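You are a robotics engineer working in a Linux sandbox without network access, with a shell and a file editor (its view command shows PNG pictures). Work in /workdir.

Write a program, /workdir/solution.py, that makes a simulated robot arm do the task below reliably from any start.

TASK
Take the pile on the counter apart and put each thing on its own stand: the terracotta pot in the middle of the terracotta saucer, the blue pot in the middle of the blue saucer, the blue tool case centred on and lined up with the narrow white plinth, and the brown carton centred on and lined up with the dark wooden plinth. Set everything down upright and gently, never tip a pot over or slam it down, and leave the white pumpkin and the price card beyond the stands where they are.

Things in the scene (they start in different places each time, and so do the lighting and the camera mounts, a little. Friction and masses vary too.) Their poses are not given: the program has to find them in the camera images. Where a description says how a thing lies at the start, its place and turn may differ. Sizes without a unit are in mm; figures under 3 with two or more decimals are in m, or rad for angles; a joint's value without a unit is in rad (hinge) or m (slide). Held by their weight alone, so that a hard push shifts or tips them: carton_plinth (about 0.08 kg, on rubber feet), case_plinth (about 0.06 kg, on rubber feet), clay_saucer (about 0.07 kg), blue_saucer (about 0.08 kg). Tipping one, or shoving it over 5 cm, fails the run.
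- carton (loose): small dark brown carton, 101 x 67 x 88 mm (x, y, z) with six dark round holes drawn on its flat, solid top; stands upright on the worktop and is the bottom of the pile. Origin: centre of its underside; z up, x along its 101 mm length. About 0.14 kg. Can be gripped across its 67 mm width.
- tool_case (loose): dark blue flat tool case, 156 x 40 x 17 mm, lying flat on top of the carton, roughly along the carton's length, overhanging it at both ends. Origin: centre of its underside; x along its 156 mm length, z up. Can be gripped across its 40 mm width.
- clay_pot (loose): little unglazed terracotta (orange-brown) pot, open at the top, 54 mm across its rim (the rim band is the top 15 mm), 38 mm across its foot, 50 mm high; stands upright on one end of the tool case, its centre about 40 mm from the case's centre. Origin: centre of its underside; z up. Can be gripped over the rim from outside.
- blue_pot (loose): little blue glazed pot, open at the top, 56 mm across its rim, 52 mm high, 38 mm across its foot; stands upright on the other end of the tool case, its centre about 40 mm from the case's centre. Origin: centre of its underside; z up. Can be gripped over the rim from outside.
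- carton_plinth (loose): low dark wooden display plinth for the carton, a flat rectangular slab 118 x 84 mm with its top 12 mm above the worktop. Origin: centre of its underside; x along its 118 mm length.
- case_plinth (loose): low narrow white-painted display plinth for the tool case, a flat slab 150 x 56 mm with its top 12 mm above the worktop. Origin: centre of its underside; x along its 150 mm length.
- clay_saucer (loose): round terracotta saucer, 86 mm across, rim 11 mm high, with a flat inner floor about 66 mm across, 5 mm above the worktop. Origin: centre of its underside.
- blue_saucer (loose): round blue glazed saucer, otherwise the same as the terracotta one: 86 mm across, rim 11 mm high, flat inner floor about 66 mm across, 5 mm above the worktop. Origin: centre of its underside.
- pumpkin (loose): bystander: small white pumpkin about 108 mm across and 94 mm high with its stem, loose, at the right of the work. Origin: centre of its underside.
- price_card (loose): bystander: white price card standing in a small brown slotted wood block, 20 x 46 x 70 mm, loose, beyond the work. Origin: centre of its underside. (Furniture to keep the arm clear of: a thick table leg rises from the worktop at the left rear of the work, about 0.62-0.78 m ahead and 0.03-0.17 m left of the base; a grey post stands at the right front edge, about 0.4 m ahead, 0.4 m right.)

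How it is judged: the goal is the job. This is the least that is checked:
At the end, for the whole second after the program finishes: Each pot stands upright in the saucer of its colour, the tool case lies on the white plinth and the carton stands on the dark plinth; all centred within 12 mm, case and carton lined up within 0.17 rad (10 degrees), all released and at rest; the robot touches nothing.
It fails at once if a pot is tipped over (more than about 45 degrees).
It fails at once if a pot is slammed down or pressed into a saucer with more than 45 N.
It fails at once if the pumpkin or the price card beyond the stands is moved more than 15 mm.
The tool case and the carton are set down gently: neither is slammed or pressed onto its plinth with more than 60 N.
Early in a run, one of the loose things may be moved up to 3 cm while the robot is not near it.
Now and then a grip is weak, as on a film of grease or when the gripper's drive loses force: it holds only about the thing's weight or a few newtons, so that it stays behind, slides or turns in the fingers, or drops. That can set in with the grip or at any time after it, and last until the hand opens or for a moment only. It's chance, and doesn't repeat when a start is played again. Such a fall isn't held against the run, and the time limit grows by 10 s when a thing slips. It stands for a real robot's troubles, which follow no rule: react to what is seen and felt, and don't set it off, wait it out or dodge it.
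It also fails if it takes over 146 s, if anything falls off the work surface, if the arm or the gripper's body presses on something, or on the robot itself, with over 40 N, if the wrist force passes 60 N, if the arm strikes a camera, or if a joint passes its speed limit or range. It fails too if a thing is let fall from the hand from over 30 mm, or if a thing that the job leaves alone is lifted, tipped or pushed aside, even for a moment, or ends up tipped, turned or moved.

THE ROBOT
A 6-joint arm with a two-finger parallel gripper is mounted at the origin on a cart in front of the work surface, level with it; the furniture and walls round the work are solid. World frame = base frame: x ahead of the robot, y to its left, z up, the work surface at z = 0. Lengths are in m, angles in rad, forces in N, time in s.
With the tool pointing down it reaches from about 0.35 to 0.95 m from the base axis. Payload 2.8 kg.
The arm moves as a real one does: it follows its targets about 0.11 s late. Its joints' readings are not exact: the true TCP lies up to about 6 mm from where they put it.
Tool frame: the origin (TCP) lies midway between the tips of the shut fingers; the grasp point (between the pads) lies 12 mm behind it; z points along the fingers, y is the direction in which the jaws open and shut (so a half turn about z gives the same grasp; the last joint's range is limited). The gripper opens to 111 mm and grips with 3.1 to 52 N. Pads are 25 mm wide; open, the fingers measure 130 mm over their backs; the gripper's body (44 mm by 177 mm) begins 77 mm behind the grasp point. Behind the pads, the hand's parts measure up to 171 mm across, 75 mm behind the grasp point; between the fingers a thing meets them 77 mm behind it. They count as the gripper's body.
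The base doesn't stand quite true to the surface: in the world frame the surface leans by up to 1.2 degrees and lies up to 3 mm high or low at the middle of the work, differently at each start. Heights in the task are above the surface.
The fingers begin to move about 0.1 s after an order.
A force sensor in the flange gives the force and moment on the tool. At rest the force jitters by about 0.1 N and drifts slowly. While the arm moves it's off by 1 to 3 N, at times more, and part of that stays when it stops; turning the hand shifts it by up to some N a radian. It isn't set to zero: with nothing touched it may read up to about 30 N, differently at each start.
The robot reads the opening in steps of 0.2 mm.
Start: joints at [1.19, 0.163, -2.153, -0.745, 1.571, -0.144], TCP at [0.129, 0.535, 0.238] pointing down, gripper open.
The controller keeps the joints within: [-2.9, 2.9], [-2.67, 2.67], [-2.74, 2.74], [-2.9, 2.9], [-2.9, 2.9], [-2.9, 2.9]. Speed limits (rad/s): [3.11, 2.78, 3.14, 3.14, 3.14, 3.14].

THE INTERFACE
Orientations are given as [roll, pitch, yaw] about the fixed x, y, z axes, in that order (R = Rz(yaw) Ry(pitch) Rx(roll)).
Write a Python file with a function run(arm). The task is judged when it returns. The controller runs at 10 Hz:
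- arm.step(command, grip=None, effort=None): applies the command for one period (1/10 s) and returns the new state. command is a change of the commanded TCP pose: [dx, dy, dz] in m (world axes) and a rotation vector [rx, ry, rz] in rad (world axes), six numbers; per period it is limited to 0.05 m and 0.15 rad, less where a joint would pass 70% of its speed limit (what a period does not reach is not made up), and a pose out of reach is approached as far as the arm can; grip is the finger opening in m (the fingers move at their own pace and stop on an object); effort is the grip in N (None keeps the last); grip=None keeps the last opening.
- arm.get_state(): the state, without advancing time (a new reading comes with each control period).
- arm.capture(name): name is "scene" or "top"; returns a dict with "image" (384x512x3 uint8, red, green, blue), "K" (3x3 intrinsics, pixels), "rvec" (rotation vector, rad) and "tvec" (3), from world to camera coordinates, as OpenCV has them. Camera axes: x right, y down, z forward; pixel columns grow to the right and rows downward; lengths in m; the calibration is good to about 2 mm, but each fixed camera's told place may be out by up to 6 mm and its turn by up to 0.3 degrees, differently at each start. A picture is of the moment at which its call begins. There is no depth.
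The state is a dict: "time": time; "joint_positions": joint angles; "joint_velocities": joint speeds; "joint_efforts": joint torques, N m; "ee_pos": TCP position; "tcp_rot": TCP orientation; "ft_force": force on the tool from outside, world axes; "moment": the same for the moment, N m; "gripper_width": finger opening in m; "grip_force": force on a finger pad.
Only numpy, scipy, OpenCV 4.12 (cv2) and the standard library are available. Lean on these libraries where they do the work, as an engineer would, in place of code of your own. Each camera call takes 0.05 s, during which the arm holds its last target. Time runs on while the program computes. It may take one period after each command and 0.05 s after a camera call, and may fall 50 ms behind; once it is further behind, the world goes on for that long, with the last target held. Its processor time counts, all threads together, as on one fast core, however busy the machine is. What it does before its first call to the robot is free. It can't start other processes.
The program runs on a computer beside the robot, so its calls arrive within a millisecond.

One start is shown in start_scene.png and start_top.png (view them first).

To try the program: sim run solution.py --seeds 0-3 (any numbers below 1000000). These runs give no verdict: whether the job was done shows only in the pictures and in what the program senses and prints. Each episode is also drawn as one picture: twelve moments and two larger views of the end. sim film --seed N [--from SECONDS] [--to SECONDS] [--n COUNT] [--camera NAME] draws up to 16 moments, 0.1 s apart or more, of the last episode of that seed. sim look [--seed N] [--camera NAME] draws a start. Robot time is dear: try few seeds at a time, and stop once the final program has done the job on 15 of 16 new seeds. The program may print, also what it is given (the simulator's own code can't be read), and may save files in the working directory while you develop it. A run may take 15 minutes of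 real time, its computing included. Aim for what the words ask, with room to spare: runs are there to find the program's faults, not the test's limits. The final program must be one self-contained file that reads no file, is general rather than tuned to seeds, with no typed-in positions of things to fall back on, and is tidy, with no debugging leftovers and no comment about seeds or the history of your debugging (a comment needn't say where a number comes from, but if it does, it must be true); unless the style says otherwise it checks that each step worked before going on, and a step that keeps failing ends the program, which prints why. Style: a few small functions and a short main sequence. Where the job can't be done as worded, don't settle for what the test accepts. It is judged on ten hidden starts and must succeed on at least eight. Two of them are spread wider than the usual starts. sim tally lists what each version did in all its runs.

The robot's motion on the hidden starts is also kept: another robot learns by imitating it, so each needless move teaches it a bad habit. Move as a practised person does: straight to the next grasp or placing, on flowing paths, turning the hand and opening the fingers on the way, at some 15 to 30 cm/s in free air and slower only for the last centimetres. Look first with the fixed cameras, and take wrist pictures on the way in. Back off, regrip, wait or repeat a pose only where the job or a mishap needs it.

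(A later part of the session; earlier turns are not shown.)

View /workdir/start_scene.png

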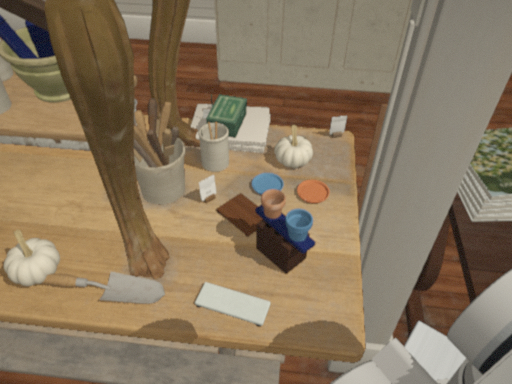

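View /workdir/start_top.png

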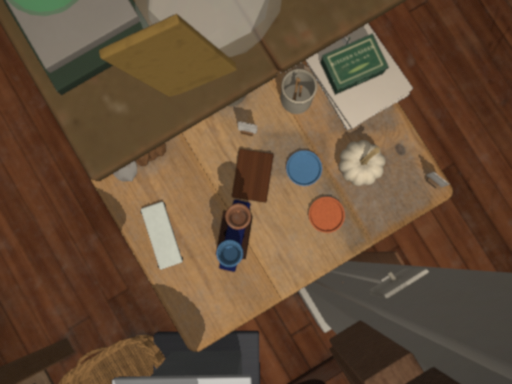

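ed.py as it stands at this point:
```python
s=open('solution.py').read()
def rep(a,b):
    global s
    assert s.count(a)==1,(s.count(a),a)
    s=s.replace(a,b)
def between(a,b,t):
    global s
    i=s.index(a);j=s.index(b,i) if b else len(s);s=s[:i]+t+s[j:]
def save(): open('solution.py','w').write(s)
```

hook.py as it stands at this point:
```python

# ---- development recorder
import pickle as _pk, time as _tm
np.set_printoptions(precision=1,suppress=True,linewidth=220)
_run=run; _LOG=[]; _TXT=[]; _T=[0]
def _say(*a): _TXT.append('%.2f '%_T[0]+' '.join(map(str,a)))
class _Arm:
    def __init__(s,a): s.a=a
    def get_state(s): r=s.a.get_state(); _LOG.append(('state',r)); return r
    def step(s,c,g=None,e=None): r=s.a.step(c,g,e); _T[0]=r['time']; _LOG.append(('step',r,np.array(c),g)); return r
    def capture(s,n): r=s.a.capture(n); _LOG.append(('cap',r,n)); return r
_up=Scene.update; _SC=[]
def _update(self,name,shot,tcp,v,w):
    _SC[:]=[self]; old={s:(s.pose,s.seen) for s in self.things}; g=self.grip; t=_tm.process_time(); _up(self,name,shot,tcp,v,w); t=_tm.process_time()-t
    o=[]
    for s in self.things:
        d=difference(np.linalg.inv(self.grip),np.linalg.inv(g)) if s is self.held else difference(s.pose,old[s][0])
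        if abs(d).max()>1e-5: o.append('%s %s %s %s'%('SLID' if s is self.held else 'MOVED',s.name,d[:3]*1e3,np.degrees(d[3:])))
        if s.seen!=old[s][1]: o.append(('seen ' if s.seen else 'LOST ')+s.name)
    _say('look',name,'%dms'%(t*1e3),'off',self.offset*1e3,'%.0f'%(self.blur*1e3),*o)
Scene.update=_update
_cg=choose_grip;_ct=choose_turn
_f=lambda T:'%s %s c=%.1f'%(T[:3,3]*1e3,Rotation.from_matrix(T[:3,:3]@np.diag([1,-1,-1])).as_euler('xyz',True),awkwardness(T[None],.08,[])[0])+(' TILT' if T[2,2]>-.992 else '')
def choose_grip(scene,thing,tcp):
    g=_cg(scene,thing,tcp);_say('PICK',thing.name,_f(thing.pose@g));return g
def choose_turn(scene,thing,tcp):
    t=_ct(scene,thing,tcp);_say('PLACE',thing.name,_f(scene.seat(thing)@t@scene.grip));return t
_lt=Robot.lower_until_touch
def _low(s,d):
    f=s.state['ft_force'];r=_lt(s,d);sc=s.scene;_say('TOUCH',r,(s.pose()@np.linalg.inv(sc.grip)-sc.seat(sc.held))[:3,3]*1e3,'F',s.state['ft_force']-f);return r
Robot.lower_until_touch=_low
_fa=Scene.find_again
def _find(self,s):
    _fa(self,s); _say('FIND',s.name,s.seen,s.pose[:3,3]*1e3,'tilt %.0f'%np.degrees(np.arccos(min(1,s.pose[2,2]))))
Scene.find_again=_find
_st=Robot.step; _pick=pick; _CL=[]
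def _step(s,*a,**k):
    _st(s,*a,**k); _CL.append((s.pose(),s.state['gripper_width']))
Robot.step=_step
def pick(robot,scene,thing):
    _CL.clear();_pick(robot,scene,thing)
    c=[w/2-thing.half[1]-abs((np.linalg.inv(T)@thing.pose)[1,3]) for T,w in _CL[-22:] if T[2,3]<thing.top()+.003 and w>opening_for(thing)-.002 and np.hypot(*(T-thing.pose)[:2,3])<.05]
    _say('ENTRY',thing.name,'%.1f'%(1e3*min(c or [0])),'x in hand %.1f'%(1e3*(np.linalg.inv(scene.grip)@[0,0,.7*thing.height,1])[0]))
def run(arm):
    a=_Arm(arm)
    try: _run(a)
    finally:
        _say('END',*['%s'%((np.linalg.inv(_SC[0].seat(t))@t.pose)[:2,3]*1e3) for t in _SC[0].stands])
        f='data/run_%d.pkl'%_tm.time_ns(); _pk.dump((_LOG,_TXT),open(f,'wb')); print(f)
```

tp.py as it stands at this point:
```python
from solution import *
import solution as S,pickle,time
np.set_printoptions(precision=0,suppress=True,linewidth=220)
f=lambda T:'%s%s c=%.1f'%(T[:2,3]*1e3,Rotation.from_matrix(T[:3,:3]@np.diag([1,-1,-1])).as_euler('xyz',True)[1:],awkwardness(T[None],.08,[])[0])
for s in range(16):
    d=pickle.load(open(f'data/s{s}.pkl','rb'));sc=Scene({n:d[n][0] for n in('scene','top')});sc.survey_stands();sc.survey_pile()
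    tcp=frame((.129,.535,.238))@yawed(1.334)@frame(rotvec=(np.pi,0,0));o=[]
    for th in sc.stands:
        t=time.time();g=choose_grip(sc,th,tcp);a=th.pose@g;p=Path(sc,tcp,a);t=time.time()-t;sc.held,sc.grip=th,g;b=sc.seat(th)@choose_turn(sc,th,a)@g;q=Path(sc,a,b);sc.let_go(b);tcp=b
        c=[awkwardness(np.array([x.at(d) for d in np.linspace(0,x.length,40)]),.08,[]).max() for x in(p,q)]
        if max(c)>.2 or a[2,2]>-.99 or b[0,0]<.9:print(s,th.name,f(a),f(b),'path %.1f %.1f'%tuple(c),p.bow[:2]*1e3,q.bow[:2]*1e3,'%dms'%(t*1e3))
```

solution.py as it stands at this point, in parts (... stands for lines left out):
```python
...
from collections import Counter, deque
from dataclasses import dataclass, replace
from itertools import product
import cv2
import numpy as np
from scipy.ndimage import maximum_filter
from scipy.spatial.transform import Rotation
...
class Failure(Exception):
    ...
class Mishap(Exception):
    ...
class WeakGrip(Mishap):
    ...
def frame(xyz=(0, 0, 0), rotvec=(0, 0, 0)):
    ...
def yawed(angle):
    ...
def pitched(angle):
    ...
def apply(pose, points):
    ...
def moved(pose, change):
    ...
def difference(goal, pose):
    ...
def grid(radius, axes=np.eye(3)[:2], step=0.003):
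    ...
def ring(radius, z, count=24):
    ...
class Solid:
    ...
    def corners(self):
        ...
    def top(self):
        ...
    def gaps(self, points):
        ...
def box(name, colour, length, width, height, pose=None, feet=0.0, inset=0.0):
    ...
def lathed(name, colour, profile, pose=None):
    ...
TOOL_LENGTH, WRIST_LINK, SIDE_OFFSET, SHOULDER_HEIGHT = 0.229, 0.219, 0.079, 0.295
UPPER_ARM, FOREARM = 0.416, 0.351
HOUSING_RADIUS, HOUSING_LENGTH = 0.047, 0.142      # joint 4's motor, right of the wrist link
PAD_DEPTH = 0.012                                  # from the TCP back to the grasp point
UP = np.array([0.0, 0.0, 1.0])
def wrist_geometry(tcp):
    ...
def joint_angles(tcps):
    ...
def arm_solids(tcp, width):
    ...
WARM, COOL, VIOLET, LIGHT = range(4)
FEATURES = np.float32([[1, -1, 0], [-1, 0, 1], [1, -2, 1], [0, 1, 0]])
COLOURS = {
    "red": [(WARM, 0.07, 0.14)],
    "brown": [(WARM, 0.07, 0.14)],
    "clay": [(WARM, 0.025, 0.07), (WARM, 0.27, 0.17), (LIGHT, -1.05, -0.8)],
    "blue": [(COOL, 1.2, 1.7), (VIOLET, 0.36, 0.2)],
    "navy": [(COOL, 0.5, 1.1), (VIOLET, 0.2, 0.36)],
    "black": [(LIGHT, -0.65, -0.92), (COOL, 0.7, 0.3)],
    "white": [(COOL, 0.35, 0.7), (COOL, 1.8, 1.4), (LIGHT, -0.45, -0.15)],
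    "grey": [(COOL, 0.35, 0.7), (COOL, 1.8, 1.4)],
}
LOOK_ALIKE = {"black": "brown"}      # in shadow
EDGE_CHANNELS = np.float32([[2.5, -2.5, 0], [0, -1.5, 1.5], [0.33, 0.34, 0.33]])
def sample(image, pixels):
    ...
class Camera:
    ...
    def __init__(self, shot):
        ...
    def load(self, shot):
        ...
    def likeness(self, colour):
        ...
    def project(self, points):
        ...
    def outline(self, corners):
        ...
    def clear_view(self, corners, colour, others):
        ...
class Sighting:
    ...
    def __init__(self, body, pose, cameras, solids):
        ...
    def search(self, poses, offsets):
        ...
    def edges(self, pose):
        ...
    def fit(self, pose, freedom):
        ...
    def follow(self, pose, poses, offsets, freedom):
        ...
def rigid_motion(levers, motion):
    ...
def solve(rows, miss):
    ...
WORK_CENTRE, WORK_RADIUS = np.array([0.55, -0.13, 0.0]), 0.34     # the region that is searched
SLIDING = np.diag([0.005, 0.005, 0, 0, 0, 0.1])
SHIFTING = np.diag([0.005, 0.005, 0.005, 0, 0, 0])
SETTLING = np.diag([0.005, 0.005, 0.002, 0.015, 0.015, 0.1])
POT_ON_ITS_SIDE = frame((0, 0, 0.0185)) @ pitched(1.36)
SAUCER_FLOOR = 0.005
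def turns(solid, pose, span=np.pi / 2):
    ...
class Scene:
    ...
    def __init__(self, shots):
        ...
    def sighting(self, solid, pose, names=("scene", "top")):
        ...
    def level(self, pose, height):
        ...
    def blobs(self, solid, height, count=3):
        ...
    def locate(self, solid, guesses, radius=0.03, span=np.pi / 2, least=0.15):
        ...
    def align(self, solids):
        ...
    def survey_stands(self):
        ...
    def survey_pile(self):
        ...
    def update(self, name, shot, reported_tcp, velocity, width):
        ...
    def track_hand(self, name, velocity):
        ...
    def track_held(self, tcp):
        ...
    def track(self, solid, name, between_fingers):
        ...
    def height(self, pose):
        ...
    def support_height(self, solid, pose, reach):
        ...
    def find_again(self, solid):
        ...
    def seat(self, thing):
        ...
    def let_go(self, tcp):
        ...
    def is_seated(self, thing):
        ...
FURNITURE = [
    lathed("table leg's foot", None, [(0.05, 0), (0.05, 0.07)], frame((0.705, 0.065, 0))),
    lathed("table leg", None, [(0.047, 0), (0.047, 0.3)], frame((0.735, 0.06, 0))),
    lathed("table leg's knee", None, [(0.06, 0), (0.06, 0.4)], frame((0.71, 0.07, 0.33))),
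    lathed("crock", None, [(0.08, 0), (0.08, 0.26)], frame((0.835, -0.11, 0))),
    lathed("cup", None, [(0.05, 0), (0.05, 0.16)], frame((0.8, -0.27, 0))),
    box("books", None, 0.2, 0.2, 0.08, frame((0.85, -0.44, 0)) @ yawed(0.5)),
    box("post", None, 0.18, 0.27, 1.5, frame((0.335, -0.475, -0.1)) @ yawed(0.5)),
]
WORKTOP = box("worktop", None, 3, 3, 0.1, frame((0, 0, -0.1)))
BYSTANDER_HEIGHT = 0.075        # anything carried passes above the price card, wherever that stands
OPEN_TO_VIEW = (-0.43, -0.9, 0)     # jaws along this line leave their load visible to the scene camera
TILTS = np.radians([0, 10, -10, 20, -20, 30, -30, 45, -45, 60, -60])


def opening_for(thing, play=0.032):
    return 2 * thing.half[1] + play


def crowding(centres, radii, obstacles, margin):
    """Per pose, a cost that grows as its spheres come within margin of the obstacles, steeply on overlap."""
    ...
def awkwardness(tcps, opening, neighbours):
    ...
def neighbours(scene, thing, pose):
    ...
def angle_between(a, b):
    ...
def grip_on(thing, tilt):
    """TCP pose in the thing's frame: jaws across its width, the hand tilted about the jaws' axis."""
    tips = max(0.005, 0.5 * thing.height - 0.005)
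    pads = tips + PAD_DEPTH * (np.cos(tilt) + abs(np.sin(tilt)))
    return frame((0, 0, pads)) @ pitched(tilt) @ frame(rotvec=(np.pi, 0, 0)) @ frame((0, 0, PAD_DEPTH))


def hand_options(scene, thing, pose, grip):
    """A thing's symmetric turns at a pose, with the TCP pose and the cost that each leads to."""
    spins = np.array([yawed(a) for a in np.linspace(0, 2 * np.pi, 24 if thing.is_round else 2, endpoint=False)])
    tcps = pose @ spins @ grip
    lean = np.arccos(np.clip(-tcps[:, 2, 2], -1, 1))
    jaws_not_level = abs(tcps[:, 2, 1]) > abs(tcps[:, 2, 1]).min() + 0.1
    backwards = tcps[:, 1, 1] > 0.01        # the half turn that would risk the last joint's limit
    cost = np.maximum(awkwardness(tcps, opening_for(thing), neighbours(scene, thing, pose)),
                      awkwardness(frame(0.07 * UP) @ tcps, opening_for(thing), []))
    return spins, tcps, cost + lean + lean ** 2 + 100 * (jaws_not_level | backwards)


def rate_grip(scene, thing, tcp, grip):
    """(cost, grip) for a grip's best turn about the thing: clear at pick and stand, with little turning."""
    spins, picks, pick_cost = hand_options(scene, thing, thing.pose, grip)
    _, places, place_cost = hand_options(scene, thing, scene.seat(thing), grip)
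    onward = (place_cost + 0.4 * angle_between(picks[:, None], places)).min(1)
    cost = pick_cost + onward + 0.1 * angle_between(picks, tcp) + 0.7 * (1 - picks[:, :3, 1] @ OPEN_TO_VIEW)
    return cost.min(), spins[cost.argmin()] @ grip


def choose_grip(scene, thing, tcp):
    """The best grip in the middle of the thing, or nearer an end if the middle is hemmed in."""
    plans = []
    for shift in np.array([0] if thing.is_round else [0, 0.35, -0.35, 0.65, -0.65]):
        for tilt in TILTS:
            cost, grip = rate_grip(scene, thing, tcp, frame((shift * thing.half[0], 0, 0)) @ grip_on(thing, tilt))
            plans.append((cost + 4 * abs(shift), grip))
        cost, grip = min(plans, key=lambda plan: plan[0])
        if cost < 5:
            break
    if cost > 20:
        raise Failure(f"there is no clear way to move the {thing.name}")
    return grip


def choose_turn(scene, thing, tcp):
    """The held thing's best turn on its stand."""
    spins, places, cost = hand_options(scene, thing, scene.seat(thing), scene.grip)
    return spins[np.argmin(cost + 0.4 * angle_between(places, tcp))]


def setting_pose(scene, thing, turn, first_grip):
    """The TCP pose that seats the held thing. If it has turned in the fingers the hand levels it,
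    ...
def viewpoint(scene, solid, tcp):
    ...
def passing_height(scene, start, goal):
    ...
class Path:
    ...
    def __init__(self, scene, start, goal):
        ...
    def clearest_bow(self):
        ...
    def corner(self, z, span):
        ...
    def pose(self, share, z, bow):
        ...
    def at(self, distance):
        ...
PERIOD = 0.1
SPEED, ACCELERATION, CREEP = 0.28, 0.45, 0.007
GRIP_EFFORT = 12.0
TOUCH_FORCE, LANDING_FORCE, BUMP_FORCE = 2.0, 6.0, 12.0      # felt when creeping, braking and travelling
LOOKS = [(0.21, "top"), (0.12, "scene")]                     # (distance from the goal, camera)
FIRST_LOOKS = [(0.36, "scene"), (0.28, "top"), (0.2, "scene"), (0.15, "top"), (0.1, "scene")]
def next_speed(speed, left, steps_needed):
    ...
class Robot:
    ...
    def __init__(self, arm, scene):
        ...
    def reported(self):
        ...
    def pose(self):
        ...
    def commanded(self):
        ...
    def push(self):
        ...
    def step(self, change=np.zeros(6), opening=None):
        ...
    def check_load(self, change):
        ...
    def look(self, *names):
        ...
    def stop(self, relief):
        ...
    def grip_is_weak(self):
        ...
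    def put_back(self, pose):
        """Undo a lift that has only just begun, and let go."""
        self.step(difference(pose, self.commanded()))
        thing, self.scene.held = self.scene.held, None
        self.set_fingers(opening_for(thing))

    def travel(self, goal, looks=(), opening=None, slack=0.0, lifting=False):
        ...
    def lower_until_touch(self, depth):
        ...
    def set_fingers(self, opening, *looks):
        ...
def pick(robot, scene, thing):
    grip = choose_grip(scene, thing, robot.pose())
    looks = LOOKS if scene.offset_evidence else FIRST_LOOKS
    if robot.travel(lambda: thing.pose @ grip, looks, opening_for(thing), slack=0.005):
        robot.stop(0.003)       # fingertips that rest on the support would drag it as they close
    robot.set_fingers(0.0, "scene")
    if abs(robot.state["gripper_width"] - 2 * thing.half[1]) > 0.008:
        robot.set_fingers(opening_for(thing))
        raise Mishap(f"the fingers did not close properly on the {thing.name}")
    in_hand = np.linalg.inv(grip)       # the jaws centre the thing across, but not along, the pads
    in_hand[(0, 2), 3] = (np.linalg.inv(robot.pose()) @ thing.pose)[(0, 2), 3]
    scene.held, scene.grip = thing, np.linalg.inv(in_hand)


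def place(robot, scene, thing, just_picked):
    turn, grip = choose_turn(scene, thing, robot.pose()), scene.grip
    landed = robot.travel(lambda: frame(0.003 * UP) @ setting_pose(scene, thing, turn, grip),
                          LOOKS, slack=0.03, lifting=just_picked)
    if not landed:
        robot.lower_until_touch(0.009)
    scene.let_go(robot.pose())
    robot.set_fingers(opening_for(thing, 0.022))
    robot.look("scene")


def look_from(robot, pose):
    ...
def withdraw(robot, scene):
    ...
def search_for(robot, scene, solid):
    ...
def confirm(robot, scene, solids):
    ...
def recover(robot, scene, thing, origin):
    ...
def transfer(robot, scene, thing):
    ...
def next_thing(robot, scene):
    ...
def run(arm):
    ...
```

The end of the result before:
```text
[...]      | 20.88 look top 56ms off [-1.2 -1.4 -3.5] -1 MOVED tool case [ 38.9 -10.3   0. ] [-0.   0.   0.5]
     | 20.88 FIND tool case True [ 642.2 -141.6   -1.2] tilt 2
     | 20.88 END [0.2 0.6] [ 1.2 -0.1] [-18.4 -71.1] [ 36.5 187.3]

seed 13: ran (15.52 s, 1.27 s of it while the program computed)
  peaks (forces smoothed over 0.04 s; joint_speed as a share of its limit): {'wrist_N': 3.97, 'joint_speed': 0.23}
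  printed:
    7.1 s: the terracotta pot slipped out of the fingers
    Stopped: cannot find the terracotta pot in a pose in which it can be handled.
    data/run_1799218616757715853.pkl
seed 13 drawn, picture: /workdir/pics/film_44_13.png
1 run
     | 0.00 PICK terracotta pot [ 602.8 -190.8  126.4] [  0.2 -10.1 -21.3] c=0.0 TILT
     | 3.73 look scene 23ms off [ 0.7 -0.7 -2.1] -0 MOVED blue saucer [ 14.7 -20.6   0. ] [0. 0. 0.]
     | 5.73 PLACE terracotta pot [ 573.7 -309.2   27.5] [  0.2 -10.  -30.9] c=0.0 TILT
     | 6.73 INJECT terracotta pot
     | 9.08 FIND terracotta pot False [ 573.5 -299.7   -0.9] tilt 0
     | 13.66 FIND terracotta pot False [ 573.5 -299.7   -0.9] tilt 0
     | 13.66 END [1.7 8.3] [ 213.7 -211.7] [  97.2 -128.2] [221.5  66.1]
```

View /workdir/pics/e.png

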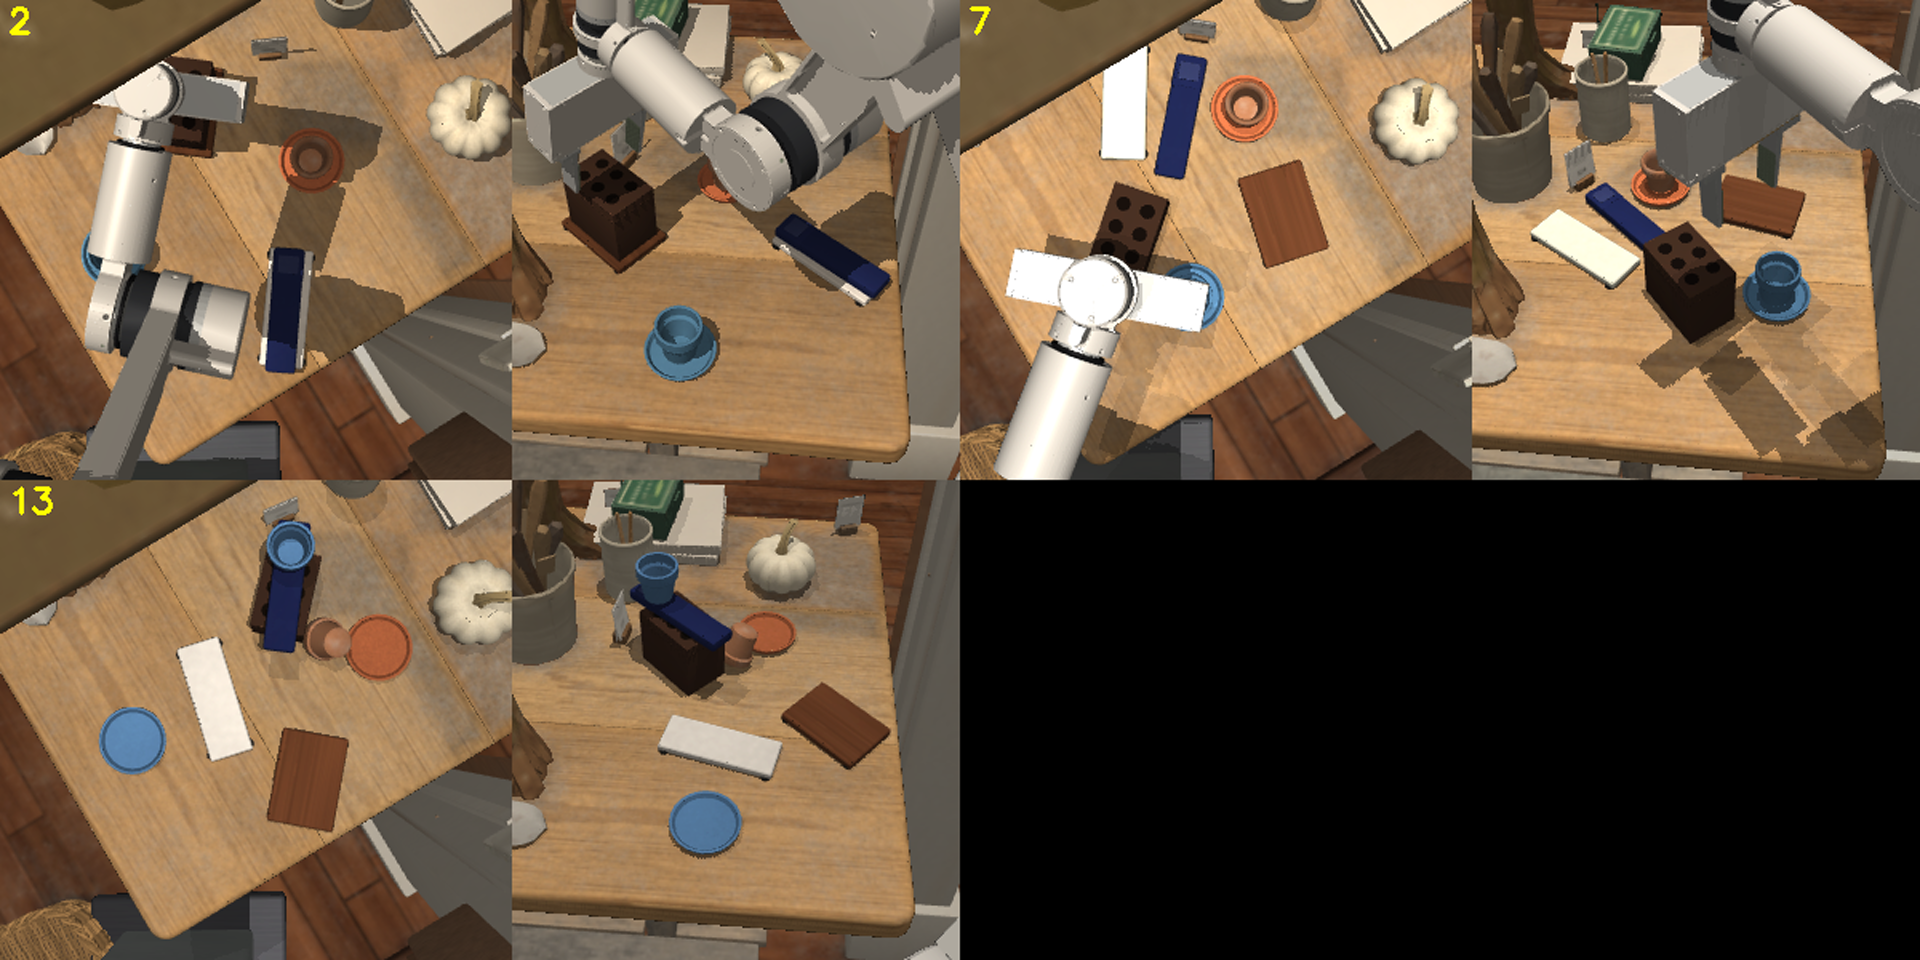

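```bash
cd /workdir; python3 - <<'E'
from ed import *
rep('''def opening_for(thing, play=0.032):''','''def opening_for(thing, play=WIDE):''')
rep('''TILTS =''','''WIDE, NARROW = 0.032, 0.018         # how much wider than a thing the fingers open
TILTS =''')
rep('opening_for(thing, 0.022)','opening_for(thing, NARROW)')
rep('def hand_options(scene, thing, pose, grip):','def hand_options(scene, thing, pose, grip, play):')
rep('''awkwardness(tcps, opening_for(thing), neighbours(scene, thing, pose)),
                      awkwardness(frame(0.07 * UP) @ tcps, opening_for(thing), []))''','''awkwardness(tcps, opening_for(thing, play), neighbours(scene, thing, pose)),
                      awkwardness(frame(0.07 * UP) @ tcps, opening_for(thing, play), []))''')
rep('def rate_grip(scene, thing, tcp, grip):','def rate_grip(scene, thing, tcp, grip, play):')
rep('thing.pose, grip)','thing.pose, grip, play)')
rep('scene.seat(thing), grip)','scene.seat(thing), grip, NARROW)')
rep('scene.seat(thing), scene.grip)','scene.seat(thing), scene.grip, NARROW)')
between('def choose_grip','def choose_turn','''def choose_grip(scene, thing, tcp):
    """(grip, opening): wide round the middle of the thing, or if that is hemmed in, narrower or nearer an end."""
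    plans = []
    shifts = [0] if thing.is_round else [0, -0.35, 0.35, -0.65, 0.65]
    for shift, play in [(0, WIDE), *product(shifts, [NARROW])]:
        along = frame((shift * thing.half[0], 0, 0))
        for tilt in TILTS:
            cost, grip = rate_grip(scene, thing, tcp, along @ grip_on(thing, tilt), play)
            plans.append((cost + 4 * abs(shift) + (play == NARROW), grip, opening_for(thing, play)))
        cost, grip, opening = min(plans, key=lambda plan: plan[0])
        if cost < 4:
            break
    if cost > 20:
        raise Failure(f"there is no clear way to move the {thing.name}")
    return grip, opening


''')
rep('grip = choose_grip(','grip, opening = choose_grip(')
rep('looks, opening_for(thing), slack=0.005','looks, opening, slack=0.005')
rep('''        robot.set_fingers(opening_for(thing))
        raise''','''        robot.set_fingers(opening)
        raise''')
rep('self.set_fingers(opening_for(thing))','self.set_fingers(opening_for(thing, NARROW))')
rep('robot.set_fingers(0.0, "scene")','robot.set_fingers(0.0, "scene", "top")')
save()
h=open('hook.py').read().replace('_f(thing.pose@g))','_f(thing.pose@g[0]),g[1])');open('hook.py','w').write(h)
E
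cat > mc.py <<'E'
from solution import *
import pickle
np.set_printoptions(precision=2,suppress=True)
rng=np.random.default_rng(0);P=[]
for s in range(16):
    d=pickle.load(open(f'data/s{s}.pkl','rb'));sc=Scene({n:d[n][0] for n in('scene','top')});sc.survey_stands();sc.survey_pile();P+=[t.pose[:2,3] for t in sc.things[3:8]]
P=np.array(P);c=P.mean(0);H=cv2.convexHull(np.float32(c+(P-c)*1.1));sc.worktop=np.eye(4);W=[];fail=0
for n in range(150):
    put=[sc.pumpkin,*FURNITURE[:2],*FURNITURE[3:]]
    for t in [sc.things[2],*sc.things[4:8]]:
        for _ in range(999):
            p=rng.uniform((.3,-.45),(.8,.2));t.pose=frame((*p,0))@yawed(rng.uniform(-.55,.55))
            if cv2.pointPolygonTest(H,tuple(p),False)>0 and all(o.gaps(np.vstack([t.corners(),t.pose[:3,3]]))[0].min()>.025 and t.gaps(o.corners())[0].min()>.025 for o in put):break
        put.append(t)
    b=sc.things[2].pose;k=rng.choice([-.04,.04])
    for t,o in zip(sc.things,[(k,0,.105),(-k,0,.105),(0,0,.088),(0,0,0)]):t.pose=b@frame(o)
    tcp=frame((.129,.535,.238))@yawed(1.334)@frame(rotvec=(np.pi,0,0));w=0
    for th in sc.stands:
        try:g,op=choose_grip(sc,th,tcp)
        except Failure: print('FAIL',th.name,th.pose[:2,3],th.pose[1,0].round(2),sc.seat(th)[:2,3],sc.seat(th)[1,0].round(2));fail+=1;break
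        a=th.pose@g;p=Path(sc,tcp,a);sc.held,sc.grip=th,g;b=sc.seat(th)@choose_turn(sc,th,a)@g;q=Path(sc,a,b);sc.let_go(b);tcp=b
        cs=[awkwardness(np.array([x.at(d) for d in np.linspace(0,x.length,40)]),.08,[]) for x in(p,q)];m=max(c.max() for c in cs);w=max(w,m)
        if m>4.8:print(n,th.name,a[:2,3],b[:2,3],'tilt %.0f'%np.degrees(np.arccos(-a[2,2])),[(c[[0,-1]],c.max().round(1),int(c.argmax())) for c in cs])
    W.append(w)
print(fail,np.percentile(W,[50,80,90,95,99]))
E
OMP_NUM_THREADS=1 python3 mc.py
```

```text
FAIL tool case [0.42 0.01] -0.03 [ 0.65 -0.03] -0.49
47 terracotta pot [ 0.36 -0.21] [ 0.6 -0. ] tilt 0 [(array([0., 0.]), np.float64(0.0), 0), (array([0., 0.]), np.float64(8.6), 29)]
FAIL carton [ 0.49 -0.26] -0.26 [ 0.37 -0.29] -0.5
2 [0.11 0.64 1.5  2.06 3.9 ]
```

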